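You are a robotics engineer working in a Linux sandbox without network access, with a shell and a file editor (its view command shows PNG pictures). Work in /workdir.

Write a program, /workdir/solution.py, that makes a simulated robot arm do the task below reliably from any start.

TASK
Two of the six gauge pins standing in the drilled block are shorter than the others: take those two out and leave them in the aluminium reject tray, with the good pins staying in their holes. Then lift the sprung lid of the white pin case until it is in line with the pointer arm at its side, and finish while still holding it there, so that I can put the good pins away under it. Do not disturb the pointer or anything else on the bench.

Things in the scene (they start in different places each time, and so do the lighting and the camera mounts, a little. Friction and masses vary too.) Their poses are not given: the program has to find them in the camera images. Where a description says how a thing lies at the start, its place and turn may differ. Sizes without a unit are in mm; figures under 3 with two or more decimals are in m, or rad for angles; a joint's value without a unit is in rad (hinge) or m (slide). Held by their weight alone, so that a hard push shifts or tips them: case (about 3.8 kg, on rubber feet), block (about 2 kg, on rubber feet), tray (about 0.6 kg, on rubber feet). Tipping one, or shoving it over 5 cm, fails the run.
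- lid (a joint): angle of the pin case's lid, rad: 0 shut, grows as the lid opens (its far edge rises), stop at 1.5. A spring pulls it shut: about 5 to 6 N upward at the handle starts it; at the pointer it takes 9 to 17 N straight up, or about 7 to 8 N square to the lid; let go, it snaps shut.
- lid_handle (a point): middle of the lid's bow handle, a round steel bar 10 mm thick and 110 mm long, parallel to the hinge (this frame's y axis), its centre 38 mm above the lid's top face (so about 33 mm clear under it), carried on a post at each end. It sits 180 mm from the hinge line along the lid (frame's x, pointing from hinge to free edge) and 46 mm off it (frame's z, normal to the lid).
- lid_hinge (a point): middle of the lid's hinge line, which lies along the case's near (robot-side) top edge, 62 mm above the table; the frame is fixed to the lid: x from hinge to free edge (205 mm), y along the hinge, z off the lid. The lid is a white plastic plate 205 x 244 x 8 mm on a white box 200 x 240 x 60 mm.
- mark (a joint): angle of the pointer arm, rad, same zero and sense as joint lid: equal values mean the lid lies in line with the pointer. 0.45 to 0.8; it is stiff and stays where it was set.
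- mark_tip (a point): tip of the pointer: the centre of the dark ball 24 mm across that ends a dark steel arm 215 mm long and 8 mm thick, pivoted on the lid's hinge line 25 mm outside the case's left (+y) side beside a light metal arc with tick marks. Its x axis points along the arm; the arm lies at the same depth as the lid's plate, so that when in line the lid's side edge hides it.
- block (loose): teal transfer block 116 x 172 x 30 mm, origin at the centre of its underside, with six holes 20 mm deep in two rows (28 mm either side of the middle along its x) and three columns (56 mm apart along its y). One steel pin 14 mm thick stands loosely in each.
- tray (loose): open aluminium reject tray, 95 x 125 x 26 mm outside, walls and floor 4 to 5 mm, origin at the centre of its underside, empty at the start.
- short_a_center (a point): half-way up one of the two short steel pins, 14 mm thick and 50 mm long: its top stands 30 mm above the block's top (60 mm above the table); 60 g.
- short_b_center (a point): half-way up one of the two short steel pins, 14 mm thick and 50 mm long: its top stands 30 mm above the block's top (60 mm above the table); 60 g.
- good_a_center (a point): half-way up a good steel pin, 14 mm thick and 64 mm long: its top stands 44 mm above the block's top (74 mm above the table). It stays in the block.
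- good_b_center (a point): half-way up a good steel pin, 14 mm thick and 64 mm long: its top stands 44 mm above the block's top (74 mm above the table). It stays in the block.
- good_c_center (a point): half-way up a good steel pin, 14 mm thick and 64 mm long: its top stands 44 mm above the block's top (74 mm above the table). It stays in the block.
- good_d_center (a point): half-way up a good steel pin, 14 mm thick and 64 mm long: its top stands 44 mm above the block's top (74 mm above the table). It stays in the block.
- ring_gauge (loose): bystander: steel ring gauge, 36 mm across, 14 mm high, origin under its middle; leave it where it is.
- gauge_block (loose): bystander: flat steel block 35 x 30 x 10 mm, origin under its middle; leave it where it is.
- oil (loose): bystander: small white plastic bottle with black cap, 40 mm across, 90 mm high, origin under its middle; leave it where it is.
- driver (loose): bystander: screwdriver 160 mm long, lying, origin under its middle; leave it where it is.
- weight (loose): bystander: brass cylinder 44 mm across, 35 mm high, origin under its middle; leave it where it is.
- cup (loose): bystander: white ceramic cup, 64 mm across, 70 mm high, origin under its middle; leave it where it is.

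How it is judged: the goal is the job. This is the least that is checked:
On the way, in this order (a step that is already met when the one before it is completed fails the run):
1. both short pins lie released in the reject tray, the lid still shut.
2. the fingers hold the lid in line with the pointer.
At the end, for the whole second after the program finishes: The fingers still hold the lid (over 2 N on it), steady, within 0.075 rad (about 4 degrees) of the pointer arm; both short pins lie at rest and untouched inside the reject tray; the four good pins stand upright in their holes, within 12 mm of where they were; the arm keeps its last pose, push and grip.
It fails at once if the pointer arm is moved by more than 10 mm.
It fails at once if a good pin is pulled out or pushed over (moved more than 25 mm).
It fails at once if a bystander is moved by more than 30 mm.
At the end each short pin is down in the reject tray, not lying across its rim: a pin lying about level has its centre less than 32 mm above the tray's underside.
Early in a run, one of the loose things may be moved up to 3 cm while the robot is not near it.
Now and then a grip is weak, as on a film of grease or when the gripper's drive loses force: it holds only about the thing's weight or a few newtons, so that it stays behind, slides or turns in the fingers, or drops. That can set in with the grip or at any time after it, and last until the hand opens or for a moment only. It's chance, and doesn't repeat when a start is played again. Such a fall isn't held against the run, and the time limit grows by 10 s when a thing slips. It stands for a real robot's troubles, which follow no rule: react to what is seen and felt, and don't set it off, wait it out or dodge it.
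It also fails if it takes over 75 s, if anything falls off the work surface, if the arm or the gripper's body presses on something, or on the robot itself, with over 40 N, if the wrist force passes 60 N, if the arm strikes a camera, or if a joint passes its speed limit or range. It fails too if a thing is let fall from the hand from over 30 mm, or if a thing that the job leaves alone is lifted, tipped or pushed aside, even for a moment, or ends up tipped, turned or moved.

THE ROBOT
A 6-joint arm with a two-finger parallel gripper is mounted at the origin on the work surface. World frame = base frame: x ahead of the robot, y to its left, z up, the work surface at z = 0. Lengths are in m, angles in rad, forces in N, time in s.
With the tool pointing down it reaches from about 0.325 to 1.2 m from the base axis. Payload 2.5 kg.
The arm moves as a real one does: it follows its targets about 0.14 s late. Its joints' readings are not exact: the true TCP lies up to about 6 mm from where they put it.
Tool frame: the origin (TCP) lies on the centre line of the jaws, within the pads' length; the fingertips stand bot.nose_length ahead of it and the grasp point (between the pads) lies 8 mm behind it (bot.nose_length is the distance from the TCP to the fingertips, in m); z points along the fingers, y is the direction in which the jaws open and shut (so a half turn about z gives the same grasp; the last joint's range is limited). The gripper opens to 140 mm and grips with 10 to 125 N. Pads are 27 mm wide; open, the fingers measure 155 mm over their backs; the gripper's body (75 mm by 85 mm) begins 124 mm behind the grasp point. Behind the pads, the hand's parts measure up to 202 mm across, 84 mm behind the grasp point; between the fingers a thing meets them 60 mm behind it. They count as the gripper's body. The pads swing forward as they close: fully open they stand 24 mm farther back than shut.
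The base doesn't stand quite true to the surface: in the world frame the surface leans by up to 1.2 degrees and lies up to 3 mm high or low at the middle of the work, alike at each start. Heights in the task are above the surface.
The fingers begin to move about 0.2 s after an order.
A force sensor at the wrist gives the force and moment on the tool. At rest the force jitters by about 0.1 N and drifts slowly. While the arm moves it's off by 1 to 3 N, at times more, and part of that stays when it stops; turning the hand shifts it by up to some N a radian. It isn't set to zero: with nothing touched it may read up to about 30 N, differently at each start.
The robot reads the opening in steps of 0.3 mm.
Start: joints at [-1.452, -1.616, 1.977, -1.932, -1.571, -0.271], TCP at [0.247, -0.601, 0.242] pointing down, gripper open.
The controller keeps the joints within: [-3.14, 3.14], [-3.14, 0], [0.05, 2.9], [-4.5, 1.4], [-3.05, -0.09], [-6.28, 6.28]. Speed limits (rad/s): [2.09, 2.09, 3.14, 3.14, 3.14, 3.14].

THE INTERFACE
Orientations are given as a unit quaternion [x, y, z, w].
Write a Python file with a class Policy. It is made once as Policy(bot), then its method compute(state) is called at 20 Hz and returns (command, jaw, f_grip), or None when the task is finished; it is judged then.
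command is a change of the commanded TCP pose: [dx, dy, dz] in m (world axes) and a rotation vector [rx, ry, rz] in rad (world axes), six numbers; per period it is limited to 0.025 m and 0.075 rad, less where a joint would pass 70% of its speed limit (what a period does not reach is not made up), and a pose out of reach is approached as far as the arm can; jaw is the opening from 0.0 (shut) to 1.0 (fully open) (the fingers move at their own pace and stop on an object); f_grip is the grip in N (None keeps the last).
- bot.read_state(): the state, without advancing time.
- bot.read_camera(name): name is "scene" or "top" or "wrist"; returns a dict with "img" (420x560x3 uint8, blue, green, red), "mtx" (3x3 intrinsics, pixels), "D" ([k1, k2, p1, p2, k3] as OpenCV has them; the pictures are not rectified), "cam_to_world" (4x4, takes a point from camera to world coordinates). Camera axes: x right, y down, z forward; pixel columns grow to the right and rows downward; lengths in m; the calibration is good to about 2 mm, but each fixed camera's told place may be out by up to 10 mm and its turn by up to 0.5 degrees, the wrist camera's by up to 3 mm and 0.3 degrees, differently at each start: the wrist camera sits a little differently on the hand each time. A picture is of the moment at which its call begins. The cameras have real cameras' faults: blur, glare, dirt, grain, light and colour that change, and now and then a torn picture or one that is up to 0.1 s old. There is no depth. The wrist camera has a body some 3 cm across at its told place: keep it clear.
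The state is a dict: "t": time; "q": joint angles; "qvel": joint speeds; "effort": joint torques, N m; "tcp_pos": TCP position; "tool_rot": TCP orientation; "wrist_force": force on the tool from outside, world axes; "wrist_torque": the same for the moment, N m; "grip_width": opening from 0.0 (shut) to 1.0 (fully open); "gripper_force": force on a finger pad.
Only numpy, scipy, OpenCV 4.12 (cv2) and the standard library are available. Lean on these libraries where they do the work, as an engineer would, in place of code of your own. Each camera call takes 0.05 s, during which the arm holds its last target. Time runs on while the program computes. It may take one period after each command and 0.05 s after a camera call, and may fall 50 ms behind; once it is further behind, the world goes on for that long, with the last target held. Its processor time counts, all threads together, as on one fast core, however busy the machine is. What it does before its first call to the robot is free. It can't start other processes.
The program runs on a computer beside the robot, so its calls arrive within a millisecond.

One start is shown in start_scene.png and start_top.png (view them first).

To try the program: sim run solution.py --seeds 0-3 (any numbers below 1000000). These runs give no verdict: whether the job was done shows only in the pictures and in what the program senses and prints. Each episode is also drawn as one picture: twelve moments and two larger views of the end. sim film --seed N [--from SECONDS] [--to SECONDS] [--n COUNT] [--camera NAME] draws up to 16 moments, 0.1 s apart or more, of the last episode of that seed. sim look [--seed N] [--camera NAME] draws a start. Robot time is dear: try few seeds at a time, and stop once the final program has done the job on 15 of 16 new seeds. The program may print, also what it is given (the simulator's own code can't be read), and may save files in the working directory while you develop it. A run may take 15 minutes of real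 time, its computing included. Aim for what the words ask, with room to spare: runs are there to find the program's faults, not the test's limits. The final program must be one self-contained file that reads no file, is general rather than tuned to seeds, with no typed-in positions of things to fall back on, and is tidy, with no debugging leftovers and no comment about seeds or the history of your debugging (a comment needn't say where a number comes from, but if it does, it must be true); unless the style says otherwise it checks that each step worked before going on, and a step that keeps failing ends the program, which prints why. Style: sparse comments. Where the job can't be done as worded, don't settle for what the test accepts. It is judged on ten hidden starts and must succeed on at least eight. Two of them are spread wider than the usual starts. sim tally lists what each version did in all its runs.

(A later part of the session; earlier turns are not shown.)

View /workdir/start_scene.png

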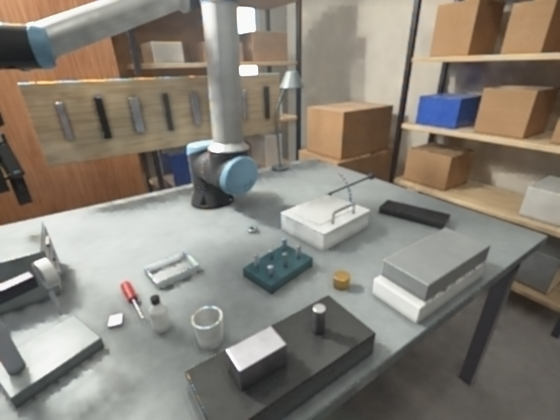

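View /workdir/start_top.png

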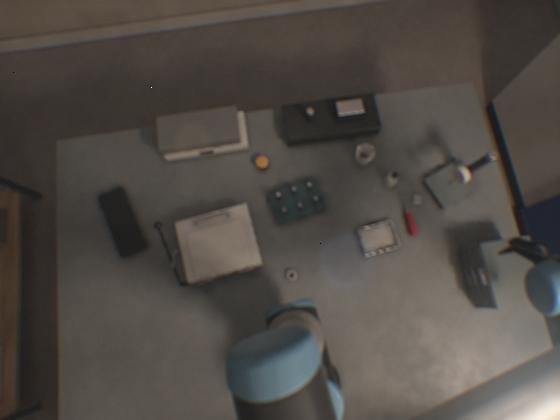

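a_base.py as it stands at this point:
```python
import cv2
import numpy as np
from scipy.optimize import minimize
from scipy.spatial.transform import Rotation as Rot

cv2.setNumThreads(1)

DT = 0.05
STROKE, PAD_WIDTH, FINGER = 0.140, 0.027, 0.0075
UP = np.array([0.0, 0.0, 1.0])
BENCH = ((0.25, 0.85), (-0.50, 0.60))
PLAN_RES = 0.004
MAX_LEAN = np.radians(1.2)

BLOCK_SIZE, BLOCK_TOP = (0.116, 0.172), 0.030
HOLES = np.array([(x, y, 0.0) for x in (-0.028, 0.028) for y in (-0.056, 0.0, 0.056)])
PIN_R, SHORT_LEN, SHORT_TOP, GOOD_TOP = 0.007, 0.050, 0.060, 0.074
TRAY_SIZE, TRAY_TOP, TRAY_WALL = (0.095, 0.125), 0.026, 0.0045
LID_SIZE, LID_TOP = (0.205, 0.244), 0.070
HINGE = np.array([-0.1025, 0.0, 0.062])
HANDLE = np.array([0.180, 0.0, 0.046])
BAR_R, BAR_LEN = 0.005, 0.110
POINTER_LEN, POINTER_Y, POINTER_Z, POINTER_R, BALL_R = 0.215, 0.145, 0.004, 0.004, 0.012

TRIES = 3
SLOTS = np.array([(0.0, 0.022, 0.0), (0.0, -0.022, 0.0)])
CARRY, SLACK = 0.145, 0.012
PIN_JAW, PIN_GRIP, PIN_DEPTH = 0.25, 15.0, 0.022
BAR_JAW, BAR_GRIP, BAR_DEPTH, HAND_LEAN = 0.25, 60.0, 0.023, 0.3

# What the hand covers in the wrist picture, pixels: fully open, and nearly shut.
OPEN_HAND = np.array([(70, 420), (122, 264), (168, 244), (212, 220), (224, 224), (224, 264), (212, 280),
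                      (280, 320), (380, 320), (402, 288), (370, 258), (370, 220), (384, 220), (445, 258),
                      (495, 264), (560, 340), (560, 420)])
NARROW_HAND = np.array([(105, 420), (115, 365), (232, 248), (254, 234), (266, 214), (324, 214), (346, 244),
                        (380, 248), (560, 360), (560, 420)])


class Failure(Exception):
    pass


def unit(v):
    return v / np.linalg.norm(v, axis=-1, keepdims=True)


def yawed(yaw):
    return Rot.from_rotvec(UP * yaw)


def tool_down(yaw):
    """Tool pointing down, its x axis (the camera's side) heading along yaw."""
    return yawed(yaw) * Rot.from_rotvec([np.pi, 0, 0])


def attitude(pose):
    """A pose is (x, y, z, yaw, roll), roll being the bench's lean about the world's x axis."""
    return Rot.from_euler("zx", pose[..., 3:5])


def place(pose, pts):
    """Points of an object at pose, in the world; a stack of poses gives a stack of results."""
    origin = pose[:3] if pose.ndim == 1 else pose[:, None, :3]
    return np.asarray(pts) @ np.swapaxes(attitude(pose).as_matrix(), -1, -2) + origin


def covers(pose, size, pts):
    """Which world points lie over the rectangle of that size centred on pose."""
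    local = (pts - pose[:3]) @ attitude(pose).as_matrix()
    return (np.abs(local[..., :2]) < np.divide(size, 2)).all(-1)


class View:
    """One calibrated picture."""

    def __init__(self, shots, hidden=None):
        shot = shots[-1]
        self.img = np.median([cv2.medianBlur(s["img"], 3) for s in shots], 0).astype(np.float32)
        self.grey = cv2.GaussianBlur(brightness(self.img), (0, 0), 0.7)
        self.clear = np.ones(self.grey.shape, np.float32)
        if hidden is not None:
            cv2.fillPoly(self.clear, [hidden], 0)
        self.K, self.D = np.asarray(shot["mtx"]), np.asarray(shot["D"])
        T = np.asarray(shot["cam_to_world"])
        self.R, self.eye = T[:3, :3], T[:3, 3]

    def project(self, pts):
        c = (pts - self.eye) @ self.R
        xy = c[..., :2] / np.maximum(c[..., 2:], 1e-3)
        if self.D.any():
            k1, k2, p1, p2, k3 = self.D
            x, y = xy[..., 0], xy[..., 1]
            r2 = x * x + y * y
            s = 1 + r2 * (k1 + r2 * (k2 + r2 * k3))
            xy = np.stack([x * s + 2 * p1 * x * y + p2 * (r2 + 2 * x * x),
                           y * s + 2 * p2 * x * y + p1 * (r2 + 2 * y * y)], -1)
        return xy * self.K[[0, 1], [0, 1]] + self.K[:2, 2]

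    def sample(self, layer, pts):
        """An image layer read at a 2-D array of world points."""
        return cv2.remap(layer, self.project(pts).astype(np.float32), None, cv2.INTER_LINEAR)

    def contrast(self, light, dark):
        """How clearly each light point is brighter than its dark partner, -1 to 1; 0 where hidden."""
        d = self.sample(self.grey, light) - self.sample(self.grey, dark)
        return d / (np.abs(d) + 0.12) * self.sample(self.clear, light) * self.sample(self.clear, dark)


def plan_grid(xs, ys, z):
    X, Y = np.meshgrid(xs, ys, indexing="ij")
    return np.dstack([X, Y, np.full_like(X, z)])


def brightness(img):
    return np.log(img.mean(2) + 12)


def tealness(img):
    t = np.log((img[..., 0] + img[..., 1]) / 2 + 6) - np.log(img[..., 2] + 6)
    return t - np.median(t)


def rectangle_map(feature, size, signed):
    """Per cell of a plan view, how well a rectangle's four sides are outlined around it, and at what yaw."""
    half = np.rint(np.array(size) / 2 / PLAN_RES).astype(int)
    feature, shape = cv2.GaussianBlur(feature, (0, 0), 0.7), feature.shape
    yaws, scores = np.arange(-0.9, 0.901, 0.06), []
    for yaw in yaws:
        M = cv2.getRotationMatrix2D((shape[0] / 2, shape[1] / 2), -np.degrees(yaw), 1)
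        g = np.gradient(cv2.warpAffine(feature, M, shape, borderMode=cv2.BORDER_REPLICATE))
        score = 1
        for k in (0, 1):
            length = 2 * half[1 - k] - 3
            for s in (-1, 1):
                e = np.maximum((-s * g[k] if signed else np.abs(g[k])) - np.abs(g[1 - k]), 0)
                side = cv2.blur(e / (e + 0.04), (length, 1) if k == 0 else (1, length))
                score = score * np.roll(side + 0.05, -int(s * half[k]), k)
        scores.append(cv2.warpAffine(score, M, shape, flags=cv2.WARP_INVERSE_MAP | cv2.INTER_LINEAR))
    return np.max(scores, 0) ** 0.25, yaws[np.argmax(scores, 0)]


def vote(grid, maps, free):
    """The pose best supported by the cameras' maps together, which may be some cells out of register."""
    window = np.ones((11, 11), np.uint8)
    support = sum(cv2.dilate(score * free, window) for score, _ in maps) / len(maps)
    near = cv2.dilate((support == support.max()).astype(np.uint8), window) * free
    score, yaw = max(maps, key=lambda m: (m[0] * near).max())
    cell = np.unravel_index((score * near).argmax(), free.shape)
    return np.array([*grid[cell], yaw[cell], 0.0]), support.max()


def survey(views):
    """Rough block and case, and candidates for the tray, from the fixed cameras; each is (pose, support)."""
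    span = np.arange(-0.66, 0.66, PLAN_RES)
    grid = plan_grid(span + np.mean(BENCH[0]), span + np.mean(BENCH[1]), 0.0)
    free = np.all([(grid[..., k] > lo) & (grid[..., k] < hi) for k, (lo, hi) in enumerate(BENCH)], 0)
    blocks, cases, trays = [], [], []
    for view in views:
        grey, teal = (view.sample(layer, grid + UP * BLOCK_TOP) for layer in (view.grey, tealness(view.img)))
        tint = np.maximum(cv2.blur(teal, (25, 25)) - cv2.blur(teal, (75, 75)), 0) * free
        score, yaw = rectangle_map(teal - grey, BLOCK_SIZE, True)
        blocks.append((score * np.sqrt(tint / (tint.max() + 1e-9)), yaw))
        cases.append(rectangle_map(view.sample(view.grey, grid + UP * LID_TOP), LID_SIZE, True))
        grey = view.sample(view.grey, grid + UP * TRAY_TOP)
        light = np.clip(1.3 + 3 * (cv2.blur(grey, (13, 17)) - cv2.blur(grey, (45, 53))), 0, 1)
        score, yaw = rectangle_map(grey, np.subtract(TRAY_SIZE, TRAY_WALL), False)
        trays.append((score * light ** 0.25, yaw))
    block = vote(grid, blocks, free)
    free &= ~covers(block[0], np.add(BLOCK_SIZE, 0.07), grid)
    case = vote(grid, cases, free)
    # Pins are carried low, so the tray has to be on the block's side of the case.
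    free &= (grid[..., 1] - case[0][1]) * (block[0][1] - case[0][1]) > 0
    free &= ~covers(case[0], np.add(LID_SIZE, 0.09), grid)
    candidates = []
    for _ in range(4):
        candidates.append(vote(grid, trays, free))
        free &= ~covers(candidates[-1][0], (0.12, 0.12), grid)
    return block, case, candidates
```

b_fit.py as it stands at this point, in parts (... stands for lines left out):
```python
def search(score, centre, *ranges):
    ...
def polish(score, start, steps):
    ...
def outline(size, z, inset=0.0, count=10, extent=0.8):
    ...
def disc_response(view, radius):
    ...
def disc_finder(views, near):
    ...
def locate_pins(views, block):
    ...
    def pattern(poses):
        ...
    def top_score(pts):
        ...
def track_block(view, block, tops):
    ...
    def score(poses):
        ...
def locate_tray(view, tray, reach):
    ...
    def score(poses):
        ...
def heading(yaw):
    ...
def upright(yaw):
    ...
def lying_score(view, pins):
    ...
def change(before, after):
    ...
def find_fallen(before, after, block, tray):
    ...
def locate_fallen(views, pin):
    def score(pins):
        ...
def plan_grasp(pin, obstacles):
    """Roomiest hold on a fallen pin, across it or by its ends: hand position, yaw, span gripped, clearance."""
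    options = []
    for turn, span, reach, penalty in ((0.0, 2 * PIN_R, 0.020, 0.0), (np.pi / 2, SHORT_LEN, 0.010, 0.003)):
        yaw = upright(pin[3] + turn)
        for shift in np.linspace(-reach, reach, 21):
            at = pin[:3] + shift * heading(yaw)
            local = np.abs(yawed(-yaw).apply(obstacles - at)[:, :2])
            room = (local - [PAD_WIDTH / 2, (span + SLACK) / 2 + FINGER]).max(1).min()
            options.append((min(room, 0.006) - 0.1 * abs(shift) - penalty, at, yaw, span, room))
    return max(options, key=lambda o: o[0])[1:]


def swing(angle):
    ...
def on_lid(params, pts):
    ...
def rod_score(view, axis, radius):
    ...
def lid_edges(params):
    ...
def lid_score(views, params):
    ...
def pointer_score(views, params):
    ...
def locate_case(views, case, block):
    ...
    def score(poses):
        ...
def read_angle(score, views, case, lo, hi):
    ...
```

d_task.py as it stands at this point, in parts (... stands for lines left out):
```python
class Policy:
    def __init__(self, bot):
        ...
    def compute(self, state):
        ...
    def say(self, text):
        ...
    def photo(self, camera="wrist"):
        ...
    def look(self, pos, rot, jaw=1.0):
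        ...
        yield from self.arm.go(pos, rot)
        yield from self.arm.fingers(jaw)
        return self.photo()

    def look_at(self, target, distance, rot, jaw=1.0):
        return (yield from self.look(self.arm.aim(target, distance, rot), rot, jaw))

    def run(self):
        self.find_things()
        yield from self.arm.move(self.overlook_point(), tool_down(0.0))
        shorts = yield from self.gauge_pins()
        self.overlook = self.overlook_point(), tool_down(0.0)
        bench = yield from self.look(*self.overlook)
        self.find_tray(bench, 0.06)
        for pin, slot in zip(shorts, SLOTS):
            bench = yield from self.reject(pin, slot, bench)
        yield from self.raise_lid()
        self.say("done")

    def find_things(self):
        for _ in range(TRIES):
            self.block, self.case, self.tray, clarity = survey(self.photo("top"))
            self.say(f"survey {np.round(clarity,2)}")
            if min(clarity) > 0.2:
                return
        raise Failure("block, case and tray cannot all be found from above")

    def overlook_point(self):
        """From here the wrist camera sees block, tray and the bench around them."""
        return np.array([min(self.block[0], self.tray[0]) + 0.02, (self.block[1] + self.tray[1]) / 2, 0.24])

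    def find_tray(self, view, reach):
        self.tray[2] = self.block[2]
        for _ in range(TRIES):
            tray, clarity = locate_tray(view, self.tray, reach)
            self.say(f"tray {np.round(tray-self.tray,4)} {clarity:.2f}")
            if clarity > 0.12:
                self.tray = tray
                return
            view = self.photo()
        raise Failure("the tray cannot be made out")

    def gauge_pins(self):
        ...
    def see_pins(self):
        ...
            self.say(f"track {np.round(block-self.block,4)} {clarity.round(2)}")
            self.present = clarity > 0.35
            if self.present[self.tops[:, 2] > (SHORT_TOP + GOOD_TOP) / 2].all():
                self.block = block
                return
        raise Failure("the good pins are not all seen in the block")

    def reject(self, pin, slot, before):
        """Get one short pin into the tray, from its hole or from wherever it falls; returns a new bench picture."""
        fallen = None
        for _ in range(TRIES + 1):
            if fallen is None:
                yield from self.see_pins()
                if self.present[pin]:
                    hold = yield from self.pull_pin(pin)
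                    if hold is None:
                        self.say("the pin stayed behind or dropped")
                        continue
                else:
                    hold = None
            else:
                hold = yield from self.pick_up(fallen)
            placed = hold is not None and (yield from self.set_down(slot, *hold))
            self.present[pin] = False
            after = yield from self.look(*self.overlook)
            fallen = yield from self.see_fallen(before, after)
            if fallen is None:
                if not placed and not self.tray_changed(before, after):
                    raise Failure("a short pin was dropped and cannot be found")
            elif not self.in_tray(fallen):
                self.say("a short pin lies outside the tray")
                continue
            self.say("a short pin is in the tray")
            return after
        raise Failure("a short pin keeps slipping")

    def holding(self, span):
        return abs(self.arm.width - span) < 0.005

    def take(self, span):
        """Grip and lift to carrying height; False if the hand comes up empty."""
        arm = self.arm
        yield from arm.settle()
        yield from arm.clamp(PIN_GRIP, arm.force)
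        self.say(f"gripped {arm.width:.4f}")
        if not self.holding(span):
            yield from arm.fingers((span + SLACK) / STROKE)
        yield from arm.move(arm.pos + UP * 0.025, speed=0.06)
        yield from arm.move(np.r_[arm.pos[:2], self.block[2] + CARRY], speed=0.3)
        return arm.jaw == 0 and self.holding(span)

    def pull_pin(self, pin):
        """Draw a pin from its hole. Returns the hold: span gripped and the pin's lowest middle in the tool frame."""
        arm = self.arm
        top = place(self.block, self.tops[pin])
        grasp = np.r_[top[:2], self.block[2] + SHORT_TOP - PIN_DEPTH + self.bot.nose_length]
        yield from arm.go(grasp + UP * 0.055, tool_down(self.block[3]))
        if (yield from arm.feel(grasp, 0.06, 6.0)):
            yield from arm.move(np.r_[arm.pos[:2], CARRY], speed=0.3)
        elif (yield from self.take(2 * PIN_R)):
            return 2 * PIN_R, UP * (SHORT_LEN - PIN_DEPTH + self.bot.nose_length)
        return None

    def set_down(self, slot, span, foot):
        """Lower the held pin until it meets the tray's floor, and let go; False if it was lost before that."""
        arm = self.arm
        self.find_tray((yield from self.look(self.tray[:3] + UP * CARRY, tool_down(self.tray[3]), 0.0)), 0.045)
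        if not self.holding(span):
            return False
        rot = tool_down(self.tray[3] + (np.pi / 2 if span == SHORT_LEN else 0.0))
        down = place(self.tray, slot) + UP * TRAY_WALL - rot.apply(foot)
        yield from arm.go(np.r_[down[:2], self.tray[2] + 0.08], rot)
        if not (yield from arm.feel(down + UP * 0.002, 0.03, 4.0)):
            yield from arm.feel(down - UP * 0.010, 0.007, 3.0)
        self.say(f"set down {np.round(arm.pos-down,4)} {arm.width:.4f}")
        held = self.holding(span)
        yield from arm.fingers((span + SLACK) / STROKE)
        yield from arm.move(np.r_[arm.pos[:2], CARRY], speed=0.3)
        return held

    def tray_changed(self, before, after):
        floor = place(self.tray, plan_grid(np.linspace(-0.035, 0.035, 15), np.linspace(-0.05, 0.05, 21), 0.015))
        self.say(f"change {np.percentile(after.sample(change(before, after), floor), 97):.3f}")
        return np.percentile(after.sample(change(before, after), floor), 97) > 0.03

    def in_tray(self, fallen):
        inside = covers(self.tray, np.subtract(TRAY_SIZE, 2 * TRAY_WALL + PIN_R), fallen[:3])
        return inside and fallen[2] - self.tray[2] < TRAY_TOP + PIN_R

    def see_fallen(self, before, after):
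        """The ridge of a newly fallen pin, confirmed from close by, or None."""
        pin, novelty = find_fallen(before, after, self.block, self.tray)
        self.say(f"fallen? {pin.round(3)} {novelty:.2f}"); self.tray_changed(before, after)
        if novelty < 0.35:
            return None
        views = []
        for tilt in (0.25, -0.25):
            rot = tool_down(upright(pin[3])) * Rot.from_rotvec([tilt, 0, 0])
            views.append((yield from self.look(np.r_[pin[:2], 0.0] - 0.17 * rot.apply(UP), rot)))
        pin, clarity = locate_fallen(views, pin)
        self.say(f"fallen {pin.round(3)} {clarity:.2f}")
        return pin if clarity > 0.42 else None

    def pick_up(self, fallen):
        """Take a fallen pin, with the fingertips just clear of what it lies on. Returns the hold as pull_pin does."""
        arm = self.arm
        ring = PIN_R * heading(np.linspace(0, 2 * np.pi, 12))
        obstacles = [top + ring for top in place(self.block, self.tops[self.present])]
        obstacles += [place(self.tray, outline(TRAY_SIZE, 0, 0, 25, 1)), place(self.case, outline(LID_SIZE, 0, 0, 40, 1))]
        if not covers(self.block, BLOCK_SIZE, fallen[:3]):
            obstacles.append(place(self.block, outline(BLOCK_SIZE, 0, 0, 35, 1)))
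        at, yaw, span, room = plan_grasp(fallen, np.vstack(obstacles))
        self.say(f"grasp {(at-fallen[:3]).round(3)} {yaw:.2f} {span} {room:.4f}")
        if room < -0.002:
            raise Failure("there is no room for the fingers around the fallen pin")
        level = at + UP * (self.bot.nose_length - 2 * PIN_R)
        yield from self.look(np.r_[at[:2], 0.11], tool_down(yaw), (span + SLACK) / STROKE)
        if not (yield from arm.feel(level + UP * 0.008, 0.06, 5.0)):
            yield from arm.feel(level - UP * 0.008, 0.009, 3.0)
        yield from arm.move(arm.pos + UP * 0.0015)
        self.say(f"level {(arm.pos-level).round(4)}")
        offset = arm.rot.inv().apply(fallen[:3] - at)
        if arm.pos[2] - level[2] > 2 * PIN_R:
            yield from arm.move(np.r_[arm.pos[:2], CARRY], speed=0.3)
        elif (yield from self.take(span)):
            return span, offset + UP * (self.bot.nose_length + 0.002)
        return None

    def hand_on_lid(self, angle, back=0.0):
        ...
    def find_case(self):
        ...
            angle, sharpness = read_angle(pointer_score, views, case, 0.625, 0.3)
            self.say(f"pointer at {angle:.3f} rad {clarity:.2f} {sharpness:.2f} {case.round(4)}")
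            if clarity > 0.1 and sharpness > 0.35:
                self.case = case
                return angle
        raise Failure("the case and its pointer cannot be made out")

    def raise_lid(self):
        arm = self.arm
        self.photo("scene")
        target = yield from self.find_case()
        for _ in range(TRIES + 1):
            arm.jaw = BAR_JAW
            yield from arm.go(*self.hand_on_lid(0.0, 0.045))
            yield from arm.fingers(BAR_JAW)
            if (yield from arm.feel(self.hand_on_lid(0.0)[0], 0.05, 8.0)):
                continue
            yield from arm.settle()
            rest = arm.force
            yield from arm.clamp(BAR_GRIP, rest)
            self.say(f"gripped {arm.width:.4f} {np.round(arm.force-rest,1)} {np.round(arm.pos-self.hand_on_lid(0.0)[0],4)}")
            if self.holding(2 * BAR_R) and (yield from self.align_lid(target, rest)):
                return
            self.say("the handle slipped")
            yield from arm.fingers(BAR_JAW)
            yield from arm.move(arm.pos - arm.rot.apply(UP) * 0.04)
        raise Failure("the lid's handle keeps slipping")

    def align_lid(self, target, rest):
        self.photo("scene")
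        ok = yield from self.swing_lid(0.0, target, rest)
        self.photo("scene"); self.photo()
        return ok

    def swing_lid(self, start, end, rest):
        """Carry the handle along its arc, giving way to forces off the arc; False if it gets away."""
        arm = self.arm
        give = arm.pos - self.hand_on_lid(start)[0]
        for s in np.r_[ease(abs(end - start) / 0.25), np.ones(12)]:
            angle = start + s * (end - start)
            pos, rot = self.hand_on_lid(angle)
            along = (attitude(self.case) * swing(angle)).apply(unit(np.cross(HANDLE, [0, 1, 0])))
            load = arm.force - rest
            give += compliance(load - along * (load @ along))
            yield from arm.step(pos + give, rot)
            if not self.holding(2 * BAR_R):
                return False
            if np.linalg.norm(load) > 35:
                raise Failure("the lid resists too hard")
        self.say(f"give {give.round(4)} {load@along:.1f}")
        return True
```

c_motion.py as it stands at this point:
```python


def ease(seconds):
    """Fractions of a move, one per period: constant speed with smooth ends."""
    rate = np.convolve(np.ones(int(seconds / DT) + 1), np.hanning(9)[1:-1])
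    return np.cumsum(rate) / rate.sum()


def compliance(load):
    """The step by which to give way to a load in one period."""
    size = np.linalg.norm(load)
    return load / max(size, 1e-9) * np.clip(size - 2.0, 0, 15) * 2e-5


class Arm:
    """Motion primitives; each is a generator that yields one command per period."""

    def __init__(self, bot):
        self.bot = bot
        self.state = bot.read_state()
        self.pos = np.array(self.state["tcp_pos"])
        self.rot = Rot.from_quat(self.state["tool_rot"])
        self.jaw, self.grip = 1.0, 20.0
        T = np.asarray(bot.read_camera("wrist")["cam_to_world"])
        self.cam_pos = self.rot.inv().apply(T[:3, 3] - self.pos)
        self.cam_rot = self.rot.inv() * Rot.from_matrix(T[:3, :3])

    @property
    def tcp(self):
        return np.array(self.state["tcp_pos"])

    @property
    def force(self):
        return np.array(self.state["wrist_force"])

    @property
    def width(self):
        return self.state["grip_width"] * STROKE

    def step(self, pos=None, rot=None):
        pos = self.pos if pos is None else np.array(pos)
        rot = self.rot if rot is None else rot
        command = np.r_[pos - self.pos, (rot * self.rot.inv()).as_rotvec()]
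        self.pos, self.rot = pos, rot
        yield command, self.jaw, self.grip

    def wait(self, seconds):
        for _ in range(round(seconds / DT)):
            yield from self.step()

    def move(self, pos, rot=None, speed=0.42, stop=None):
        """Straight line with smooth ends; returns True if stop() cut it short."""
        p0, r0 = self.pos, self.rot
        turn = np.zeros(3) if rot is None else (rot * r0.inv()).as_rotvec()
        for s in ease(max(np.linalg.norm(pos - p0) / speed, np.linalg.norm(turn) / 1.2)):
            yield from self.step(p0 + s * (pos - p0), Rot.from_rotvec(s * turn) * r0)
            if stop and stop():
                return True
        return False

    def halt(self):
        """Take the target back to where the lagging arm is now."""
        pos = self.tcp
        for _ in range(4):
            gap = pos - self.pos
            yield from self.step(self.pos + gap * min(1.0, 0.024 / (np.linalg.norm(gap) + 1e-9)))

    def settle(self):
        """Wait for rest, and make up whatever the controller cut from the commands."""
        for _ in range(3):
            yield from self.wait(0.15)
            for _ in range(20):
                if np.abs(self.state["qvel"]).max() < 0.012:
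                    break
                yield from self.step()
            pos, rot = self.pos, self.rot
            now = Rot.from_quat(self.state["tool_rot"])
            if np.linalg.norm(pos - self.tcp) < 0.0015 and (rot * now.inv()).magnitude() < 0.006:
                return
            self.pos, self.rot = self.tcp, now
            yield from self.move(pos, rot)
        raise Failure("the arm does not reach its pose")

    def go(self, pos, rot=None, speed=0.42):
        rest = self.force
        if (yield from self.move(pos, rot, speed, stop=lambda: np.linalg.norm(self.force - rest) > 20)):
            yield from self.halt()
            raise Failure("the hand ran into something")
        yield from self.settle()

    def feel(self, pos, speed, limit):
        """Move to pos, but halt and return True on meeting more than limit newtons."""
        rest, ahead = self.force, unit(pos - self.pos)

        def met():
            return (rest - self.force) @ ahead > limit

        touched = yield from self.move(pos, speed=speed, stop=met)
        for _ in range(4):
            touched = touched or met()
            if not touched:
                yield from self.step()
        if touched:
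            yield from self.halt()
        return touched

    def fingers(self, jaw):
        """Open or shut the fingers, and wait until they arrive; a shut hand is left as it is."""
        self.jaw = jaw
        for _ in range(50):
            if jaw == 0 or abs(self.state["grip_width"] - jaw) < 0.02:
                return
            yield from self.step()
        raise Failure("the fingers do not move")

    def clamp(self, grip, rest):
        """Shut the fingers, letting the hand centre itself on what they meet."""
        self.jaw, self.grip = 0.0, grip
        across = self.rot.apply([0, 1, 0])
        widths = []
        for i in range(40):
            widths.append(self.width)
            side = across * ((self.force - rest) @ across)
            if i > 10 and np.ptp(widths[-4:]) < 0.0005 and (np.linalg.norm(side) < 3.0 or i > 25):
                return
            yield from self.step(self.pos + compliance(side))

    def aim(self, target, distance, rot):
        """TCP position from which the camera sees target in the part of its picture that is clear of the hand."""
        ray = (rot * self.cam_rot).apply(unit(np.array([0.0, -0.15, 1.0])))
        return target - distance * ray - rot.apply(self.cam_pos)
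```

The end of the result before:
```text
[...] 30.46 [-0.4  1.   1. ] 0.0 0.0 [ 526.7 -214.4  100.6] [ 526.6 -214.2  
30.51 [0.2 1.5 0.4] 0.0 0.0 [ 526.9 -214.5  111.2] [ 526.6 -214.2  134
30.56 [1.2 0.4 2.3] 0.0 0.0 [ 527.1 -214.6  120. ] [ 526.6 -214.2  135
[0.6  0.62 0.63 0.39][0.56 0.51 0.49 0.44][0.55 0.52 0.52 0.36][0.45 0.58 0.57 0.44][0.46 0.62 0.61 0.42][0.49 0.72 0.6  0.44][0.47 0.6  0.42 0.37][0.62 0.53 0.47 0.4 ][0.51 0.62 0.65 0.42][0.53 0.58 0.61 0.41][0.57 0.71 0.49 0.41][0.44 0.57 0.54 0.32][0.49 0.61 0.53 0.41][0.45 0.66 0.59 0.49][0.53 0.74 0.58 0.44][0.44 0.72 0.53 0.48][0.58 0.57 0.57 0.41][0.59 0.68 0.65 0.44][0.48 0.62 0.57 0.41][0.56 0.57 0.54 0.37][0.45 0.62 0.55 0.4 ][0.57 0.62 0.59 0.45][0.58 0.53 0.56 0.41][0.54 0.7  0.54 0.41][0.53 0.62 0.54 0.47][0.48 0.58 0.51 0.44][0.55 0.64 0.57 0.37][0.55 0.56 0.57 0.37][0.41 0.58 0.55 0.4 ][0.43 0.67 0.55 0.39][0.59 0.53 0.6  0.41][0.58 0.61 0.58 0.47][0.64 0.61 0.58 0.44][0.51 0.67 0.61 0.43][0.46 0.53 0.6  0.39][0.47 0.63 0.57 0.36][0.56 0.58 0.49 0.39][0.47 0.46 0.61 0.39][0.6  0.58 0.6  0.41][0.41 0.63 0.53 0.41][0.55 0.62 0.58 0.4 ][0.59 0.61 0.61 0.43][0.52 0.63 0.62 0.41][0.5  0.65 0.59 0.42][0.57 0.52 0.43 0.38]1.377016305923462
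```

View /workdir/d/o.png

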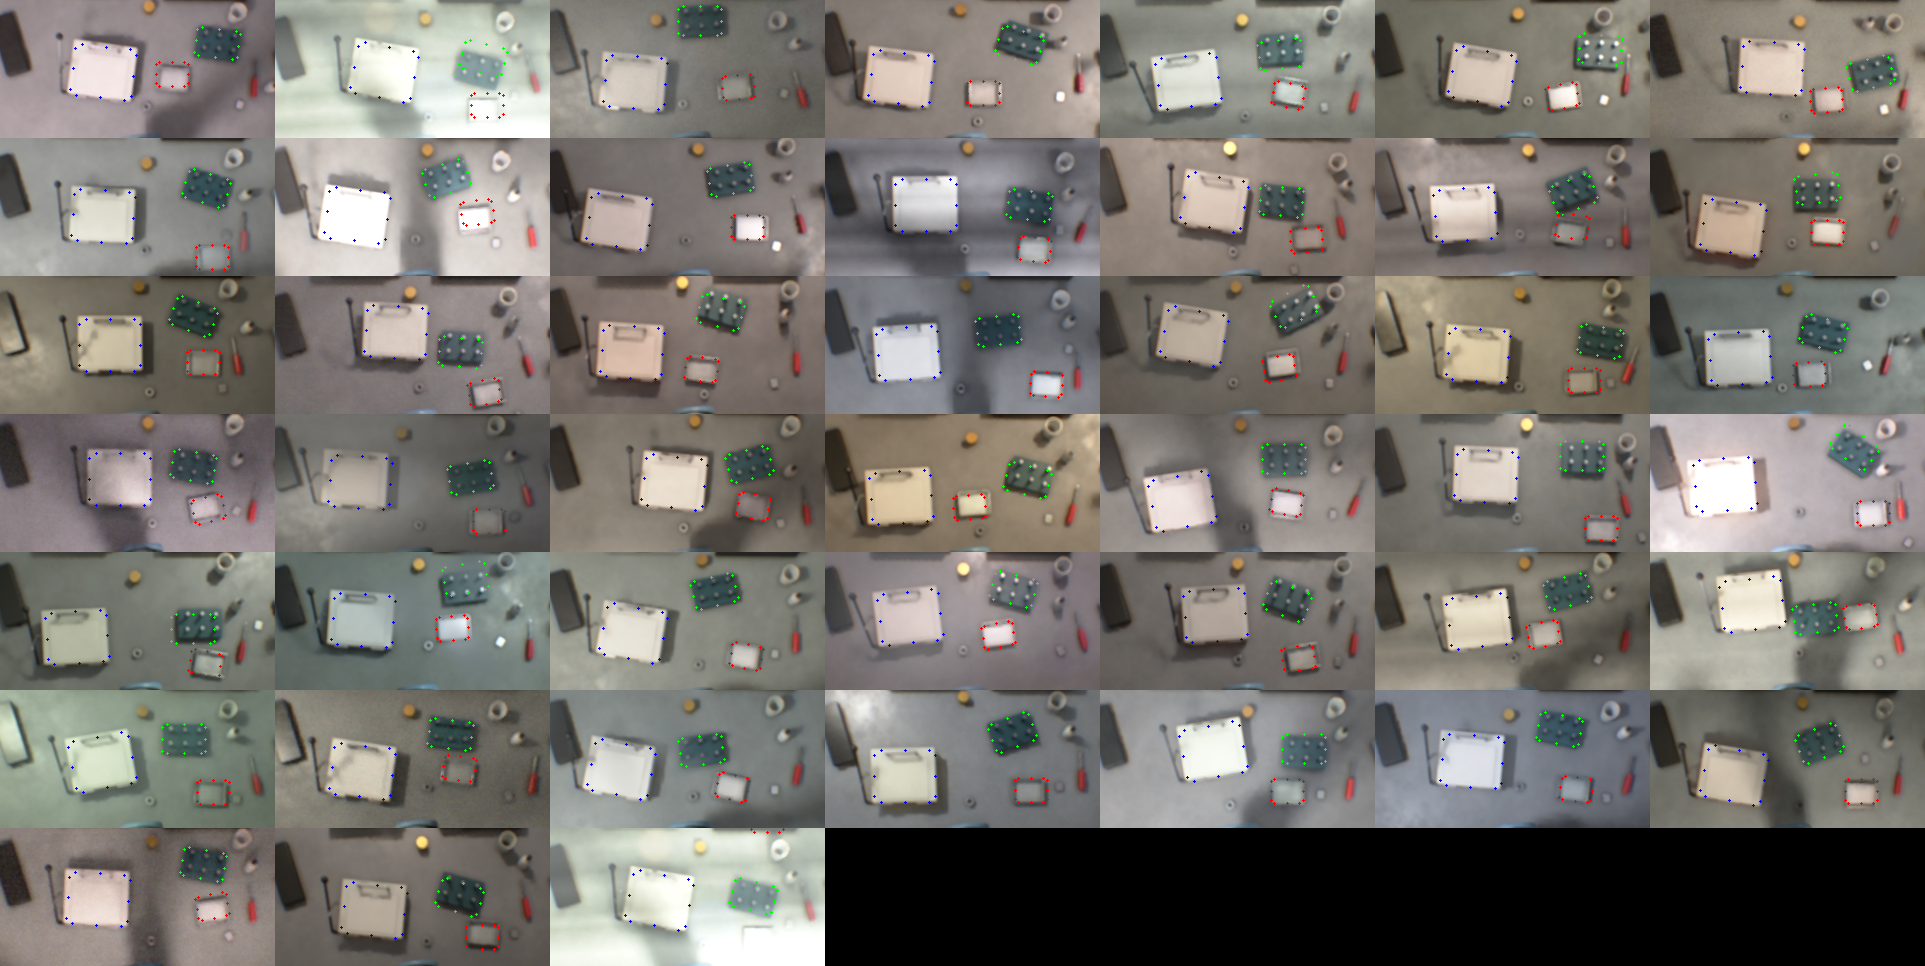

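```bash
cd /workdir; python3 - <<'E'
s=open('a_base.py').read()
s=s.replace('''    """The pose best supported by the cameras' maps together, which may be some cells out of register."""''','''    """The pose best supported by both cameras' maps, read from the first unless that is much the weaker there."""''')
s=s.replace('''    score, yaw = max(maps, key=lambda m: (m[0] * near).max())
''','''    first, second = ((score * near).max() for score, _ in maps)
    score, yaw = maps[int(first < 0.6 * second)]
''')
s=s.replace('''        light = np.clip(1.3 + 3 * (cv2.blur(grey, (13, 17)) - cv2.blur(grey, (45, 53))), 0, 1)
''','''        darkest = cv2.erode(cv2.blur(grey, (7, 7)), np.ones((9, 13), np.uint8))
        light = np.clip(1.6 + 3 * (darkest - cv2.blur(grey, (45, 53))), 0.01, 1)
''').replace("(17","(17")
s=s.replace("from the fixed cameras; each","from the top and scene cameras; each")
open('a_base.py','w').write(s)

s=open('b_fit.py').read()
s=s.replace("0.010, 0.003))","0.010, 0.004))")
s+='''

def lid_lag(shut, held, case, target):
    """How far the lid's free edge is seen to lie below the pointer's angle; None if it cannot be made out."""
    def pointer_and_case(poses):
        closed, raised = (np.c_[poses, np.full(len(poses), a)] for a in (0.0, target))
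        return np.abs(shut.contrast(*lid_edges(closed))).mean(1) + pointer_score([shut], raised)

    # The fixed camera is a little out of true: shift the model across its line of sight onto the shut case.
    rough = search(pointer_and_case, case, (1, 0.032, 0.002), (2, 0.024, 0.001))
    pose, _ = polish(pointer_and_case, rough, [0, 0.001, 0.001, 0, 0])
    lags = np.arange(-0.06, 0.15, 0.005)
    params = np.c_[np.tile(pose, (len(lags), 1)), target - lags]
    edge = np.array([(LID_SIZE[0], y, POINTER_Z) for y in np.linspace(-0.11, 0.11, 20)])
    middle, above, below = (on_lid(params, edge + UP * z) for z in (0.0, 0.009, -0.009))
    ridge = np.minimum(held.contrast(middle, above).mean(1), held.contrast(middle, below).mean(1))
    print("   ridge", ridge.max().round(2), (pose-case).round(4))
    return lags[ridge.argmax()] if ridge.max() > 0.3 else None
'''
open('b_fit.py','w').write(s)

s=open('d_task.py').read()
a=s.index("    def run(self)"); b=s.index("    def find_tray")
s=s[:a]+'''    def run(self):
        trays = self.find_things()
        bench = yield from self.look(np.array([0.42, self.block[1], 0.28]), tool_down(0.0))
        shorts = yield from self.gauge_pins()
        self.choose_tray(trays, bench)
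        self.overlook = np.array([min(self.block[0], self.tray[0]) + 0.03, (self.block[1] + self.tray[1]) / 2, 0.24])
        bench = yield from self.look(self.overlook, tool_down(0.0))
        self.find_tray(bench)
        for pin, slot in zip(shorts, SLOTS):
            bench = yield from self.reject(pin, slot, bench)
        yield from self.raise_lid()

    def find_things(self):
        for _ in range(TRIES):
            (self.block, a), (self.case, b), trays = survey([self.photo("top"), self.photo("scene")])
            self.say(f"survey {a:.2f} {b:.2f} {[round(float(t[1]),2) for t in trays]}")
            if min(a, b) > 0.25:
                return trays
        raise Failure("the fixed cameras cannot find the block and the case")

    def choose_tray(self, candidates, view):
        """Let the wrist camera's picture decide between the fixed cameras' candidates."""
        rated = []
        for pose, support in candidates:
            pose[2] = self.block[2]
            tray, clarity = locate_tray(view, pose, 0.054)
            rated.append((support + clarity, tray))
        self.say(f"trays {[round(float(t[0]),2) for t in rated]}")
        self.tray = max(rated, key=lambda r: r[0])[1]

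'''+s[b:]
s=s.replace('''    def find_tray(self, view, reach):
        self.tray[2] = self.block[2]
''','''    def find_tray(self, view):
''').replace("locate_tray(view, self.tray, reach)","locate_tray(view, self.tray, 0.045)").replace("0.0)), 0.045)","0.0)))")
a=s.index("    def reject"); b=s.index("    def holding")
s=s[:a]+'''    def reject(self, pin, slot, before):
        """Get one short pin into the tray, from its hole or from wherever it falls; returns a new bench picture."""
        fallen = None
        for _ in range(TRIES + 2):
            hold = None
            if fallen is not None:
                hold = yield from self.pick_up(fallen)
            else:
                yield from self.see_pins()
                if self.present[pin]:
                    hold = yield from self.pull_pin(pin)
                    if hold is None:
                        self.say("the pin stayed behind or dropped")
                        continue
            placed = hold is not None and (yield from self.set_down(slot, *hold))
            self.present[pin] = False
            after = yield from self.look(self.overlook, tool_down(0.0))
            gained = self.tray_gained(before, after)
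            fallen = yield from self.see_fallen(before, after, placed and gained)
            if fallen is not None and not self.in_tray(fallen):
                self.say("a short pin lies outside the tray")
            elif placed or gained or fallen is not None:
                self.say("a short pin is in the tray")
                return after
            else:
                self.say("a short pin is missing")
        raise Failure("a short pin keeps slipping or cannot be found")

'''+s[b:]
s=s.replace('''        yield from arm.clamp(PIN_GRIP, arm.force)
''','''        yield from arm.clamp(PIN_GRIP, span)
''')
s=s.replace('''        self.say(f"gripped {arm.width:.4f}")
        if not self.holding(span):
            yield from arm.fingers((span + SLACK) / STROKE)
''','''        self.say(f"gripped {arm.width:.4f}")
''').replace('''        yield from arm.settle()
        yield from arm.clamp(PIN_GRIP, span)
''','''        yield from arm.settle()
        gripped = yield from arm.grasp(span, PIN_GRIP)
''').replace("return arm.jaw == 0 and self.holding(span)","return gripped and arm.holds(span)")
s=s.replace('''    def holding(self, span):
        return abs(self.arm.width - span) < 0.005

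''','').replace("self.holding(","arm.holds(")
a=s.index("        yield from arm.go(np.r_[down[:2]"); b=s.index("    def in_tray")
s=s[:a]+'''        yield from arm.go(np.r_[down[:2], self.tray[2] + 0.08], rot)
        held = arm.holds(span)
        if held:
            yield from arm.touch_down(down, 0.002, 0.010)
            self.say(f"set down {np.round(arm.pos-down,4)} {arm.width:.4f}")
            if arm.pos[2] - down[2] > PIN_DEPTH + 0.006:
                raise Failure("the pin met something well above the tray's floor")
            yield from arm.fingers((span + SLACK) / STROKE)
        yield from self.rise()
        return held

    def tray_gained(self, before, after):
        floor = plan_grid(np.linspace(-0.035, 0.035, 15), np.linspace(-0.05, 0.05, 21), 0.015)
        self.say(f"change {np.percentile(after.sample(change(before, after), place(self.tray, floor)), 97):.3f}")
        return np.percentile(after.sample(change(before, after), place(self.tray, floor)), 97) > 0.1

'''+s[b:]
s=s.replace('''    def see_fallen(self, before, after):''','''    def see_fallen(self, before, after, at_tray):''').replace('''; self.tray_changed(before, after)
        if novelty < 0.35:''','''
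        if novelty < 0.4 or (at_tray and not covers(self.tray, np.add(TRAY_SIZE, 0.02), pin[:3])):''').replace("clarity > 0.42","clarity > 0.45")
s=s.replace('''        level = at + UP * (self.bot.nose_length - 2 * PIN_R)
        yield from self.look(np.r_[at[:2], 0.11], tool_down(yaw), (span + SLACK) / STROKE)
        if not (yield from arm.feel(level + UP * 0.008, 0.06, 5.0)):
            yield from arm.feel(level - UP * 0.008, 0.009, 3.0)
''','''        level = at + UP * (self.bot.nose_length - 2 * PIN_R)
        arm.jaw = (span + SLACK) / STROKE
        yield from arm.go(np.r_[at[:2], 0.11], tool_down(yaw))
        yield from arm.fingers(arm.jaw)
        yield from arm.feel(level + UP * 0.03, 0.08, 5.0)
        yield from arm.touch_down(level, 0.009, 0.006)
''').replace('''        yield from arm.feel(level + UP * 0.03, 0.08, 5.0)
        yield from arm.touch_down(level, 0.009, 0.006)
''','''        if not (yield from arm.feel(level + UP * 0.025, 0.08, 5.0)):
            yield from arm.touch_down(level, 0.009, 0.006)
''')
s=s.replace("yield from arm.move(np.r_[arm.pos[:2], CARRY], speed=0.3)","yield from self.rise()").replace("yield from arm.move(np.r_[arm.pos[:2], self.block[2] + CARRY], speed=0.3)","yield from self.rise()")
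s=s.replace('''    def take(self''','''    def rise(self):
        yield from self.arm.move(np.r_[self.arm.pos[:2], self.block[2] + CARRY], speed=0.3)

    def take(self''')
a=s.index("    def raise_lid"); b=s.index("    def swing_lid")
s=s[:a]+'''    def raise_lid(self):
        arm = self.arm
        shut = self.photo("scene")
        target = yield from self.find_case()
        regripped = False
        for _ in range(TRIES + 1):
            arm.jaw = BAR_JAW
            yield from arm.go(*self.hand_on_lid(0.0, 0.045))
            yield from arm.fingers(BAR_JAW)
            if (yield from arm.feel(self.hand_on_lid(0.0)[0], 0.05, 6.0)):
                continue
            yield from arm.settle()
            rest = arm.force
            if (yield from arm.grasp(2 * BAR_R, BAR_GRIP)) and (yield from self.swing_lid(0.0, target, rest)):
                lag = lid_lag(shut, self.photo("scene"), self.case, target)
                self.say(f"lag {lag} {(arm.force-rest).round(1)}")
                yield from arm.step()
                if arm.holds(2 * BAR_R) and np.linalg.norm(arm.force - rest) > 3.0:
                    if lag is None or lag < 0.04:
                        self.say("holding the lid in line with the pointer")
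                        return
                    if regripped:
                        raise Failure(f"the lid still looks {lag:.2f} rad short of the pointer")
                    regripped = True
                    yield from self.swing_lid(target, lag, rest)
            self.say("the handle slipped")
            yield from arm.fingers(BAR_JAW)
            yield from arm.move(arm.pos - arm.rot.apply(UP) * 0.04)
        raise Failure("the lid's handle cannot be held")

'''+s[b:]
open('d_task.py','w').write(s)

s=open('c_motion.py').read()
s=s.replace('''    def fingers(self''','''    def touch_down(self, level, above, below):
        """Descend to contact, which is expected between above and below level."""
        if not (yield from self.feel(level + UP * above, 0.03, 4.0)):
            yield from self.feel(level - UP * below, 0.007, 3.0)

    def fingers(self''').replace('''    def aim(''','''    def holds(self, span):
        return abs(self.width - span) < 0.005

    def grasp(self, span, grip):
        """Grip a thing span wide, taking a fresh hold if the pads feel slack; if that fails, let go."""
        rest = self.force
        for _ in range(2):
            yield from self.clamp(grip, rest)
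            if self.holds(span) and self.state["gripper_force"] > grip / 2:
                return True
            print("   weak", self.width, self.state["gripper_force"])
            yield from self.fingers((span + SLACK) / STROKE)
        return False

    def aim(''')
open('c_motion.py','w').write(s)
s=open('z_dev.py').read()
open('z_dev.py','w').write(s)
E
python3 - <<'E'
exec(open('t3.py').read())
for n in ('r4888_139','r9065_520','r983793_505'):
    r=R(n); a=float([m for t,m in r['msgs'] if 'pointer' in m][0].split()[2])
    S=[W(s) for s in r['shots'] if s[1]=='scene']
    print(lid_lag(S[0],S[-1],r['case'],a))
ims=[]
g=plan_grid(np.arange(.8,.25,-.004),np.arange(.6,-.5,-.004),.02)
S=[]
for f in sorted(glob.glob('d/q*.pkl'))+sorted(glob.glob('d/p*.pkl')):
    d=pickle.load(open(f,'rb')); S.append([View(d[k] if 'q' in f[2] else [d[k]]) for k in ('top','scene')])
S.append([W(R('r980854_609')['shots'][0]),S[1][1]])
for vs in S:
    v=vs[0]
    b,c,T=survey(vs)
    im=v.sample(v.img,g).astype('uint8')
    for p,sz,col in((b[0],BLOCK_SIZE,(0,255,0)),(c[0],LID_SIZE,(255,0,0)),(T[0][0],TRAY_SIZE,(0,0,255))):
        for P in place(p,outline(sz,0,0,3)): cv2.circle(im,(int((.6-P[1])/.004),int((.8-P[0])/.004)),1,col,-1)
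    ims.append(im); print(np.round([x[1] for x in T[:2]],2),end='')
print(T)
sheet(ims,7)
E
```

View /workdir/d/o.png

```text
   ridge 0.76 [0.     0.0074 0.0028 0.     0.    ]
-0.025000000000000015
   ridge 0.54 [ 0.      0.0339 -0.0166  0.      0.    ]
-0.020000000000000018
   ridge 0.18 [ 0.     -0.0005 -0.0037  0.      0.    ]
None
[0.63 0.37][0.49 0.45][0.52 0.35][0.57 0.42][0.61 0.41][0.6  0.46][0.42 0.37][0.47 0.36][0.65 0.42][0.61 0.41][0.49 0.4 ][0.54 0.31][0.53 0.4 ][0.59 0.48][0.58 0.44][0.53 0.44][0.57 0.36][0.65 0.41][0.57 0.38][0.54 0.37][0.55 0.38][0.59 0.44][0.56 0.41][0.54 0.39][0.54 0.47][0.51 0.46][0.57 0.36][0.57 0.37][0.55 0.38][0.55 0.39][0.6 0.4][0.58 0.44][0.58 0.45][0.61 0.43][0.6  0.38][0.57 0.35][0.49 0.38][0.61 0.38][0.6  0.39][0.53 0.39][0.58 0.39][0.61 0.42][0.62 0.41][0.59 0.41][0.44 0.38][(array([ 0.83, -0.27,  0.  , -0.  ,  0.  ]), np.float32(0.43722075)), (array([ 0.378, -0.25 ,  0.   , -0.   ,  0.   ]), np.float32(0.37780204)), (array([ 0.646, -0.338,  0.   , -0.48 ,  0.   ]), np.float32(0.35097688)), (array([ 0.826, -0.338,  0.   , -0.   ,  0.   ]), np.float32(0.31411308))]
```

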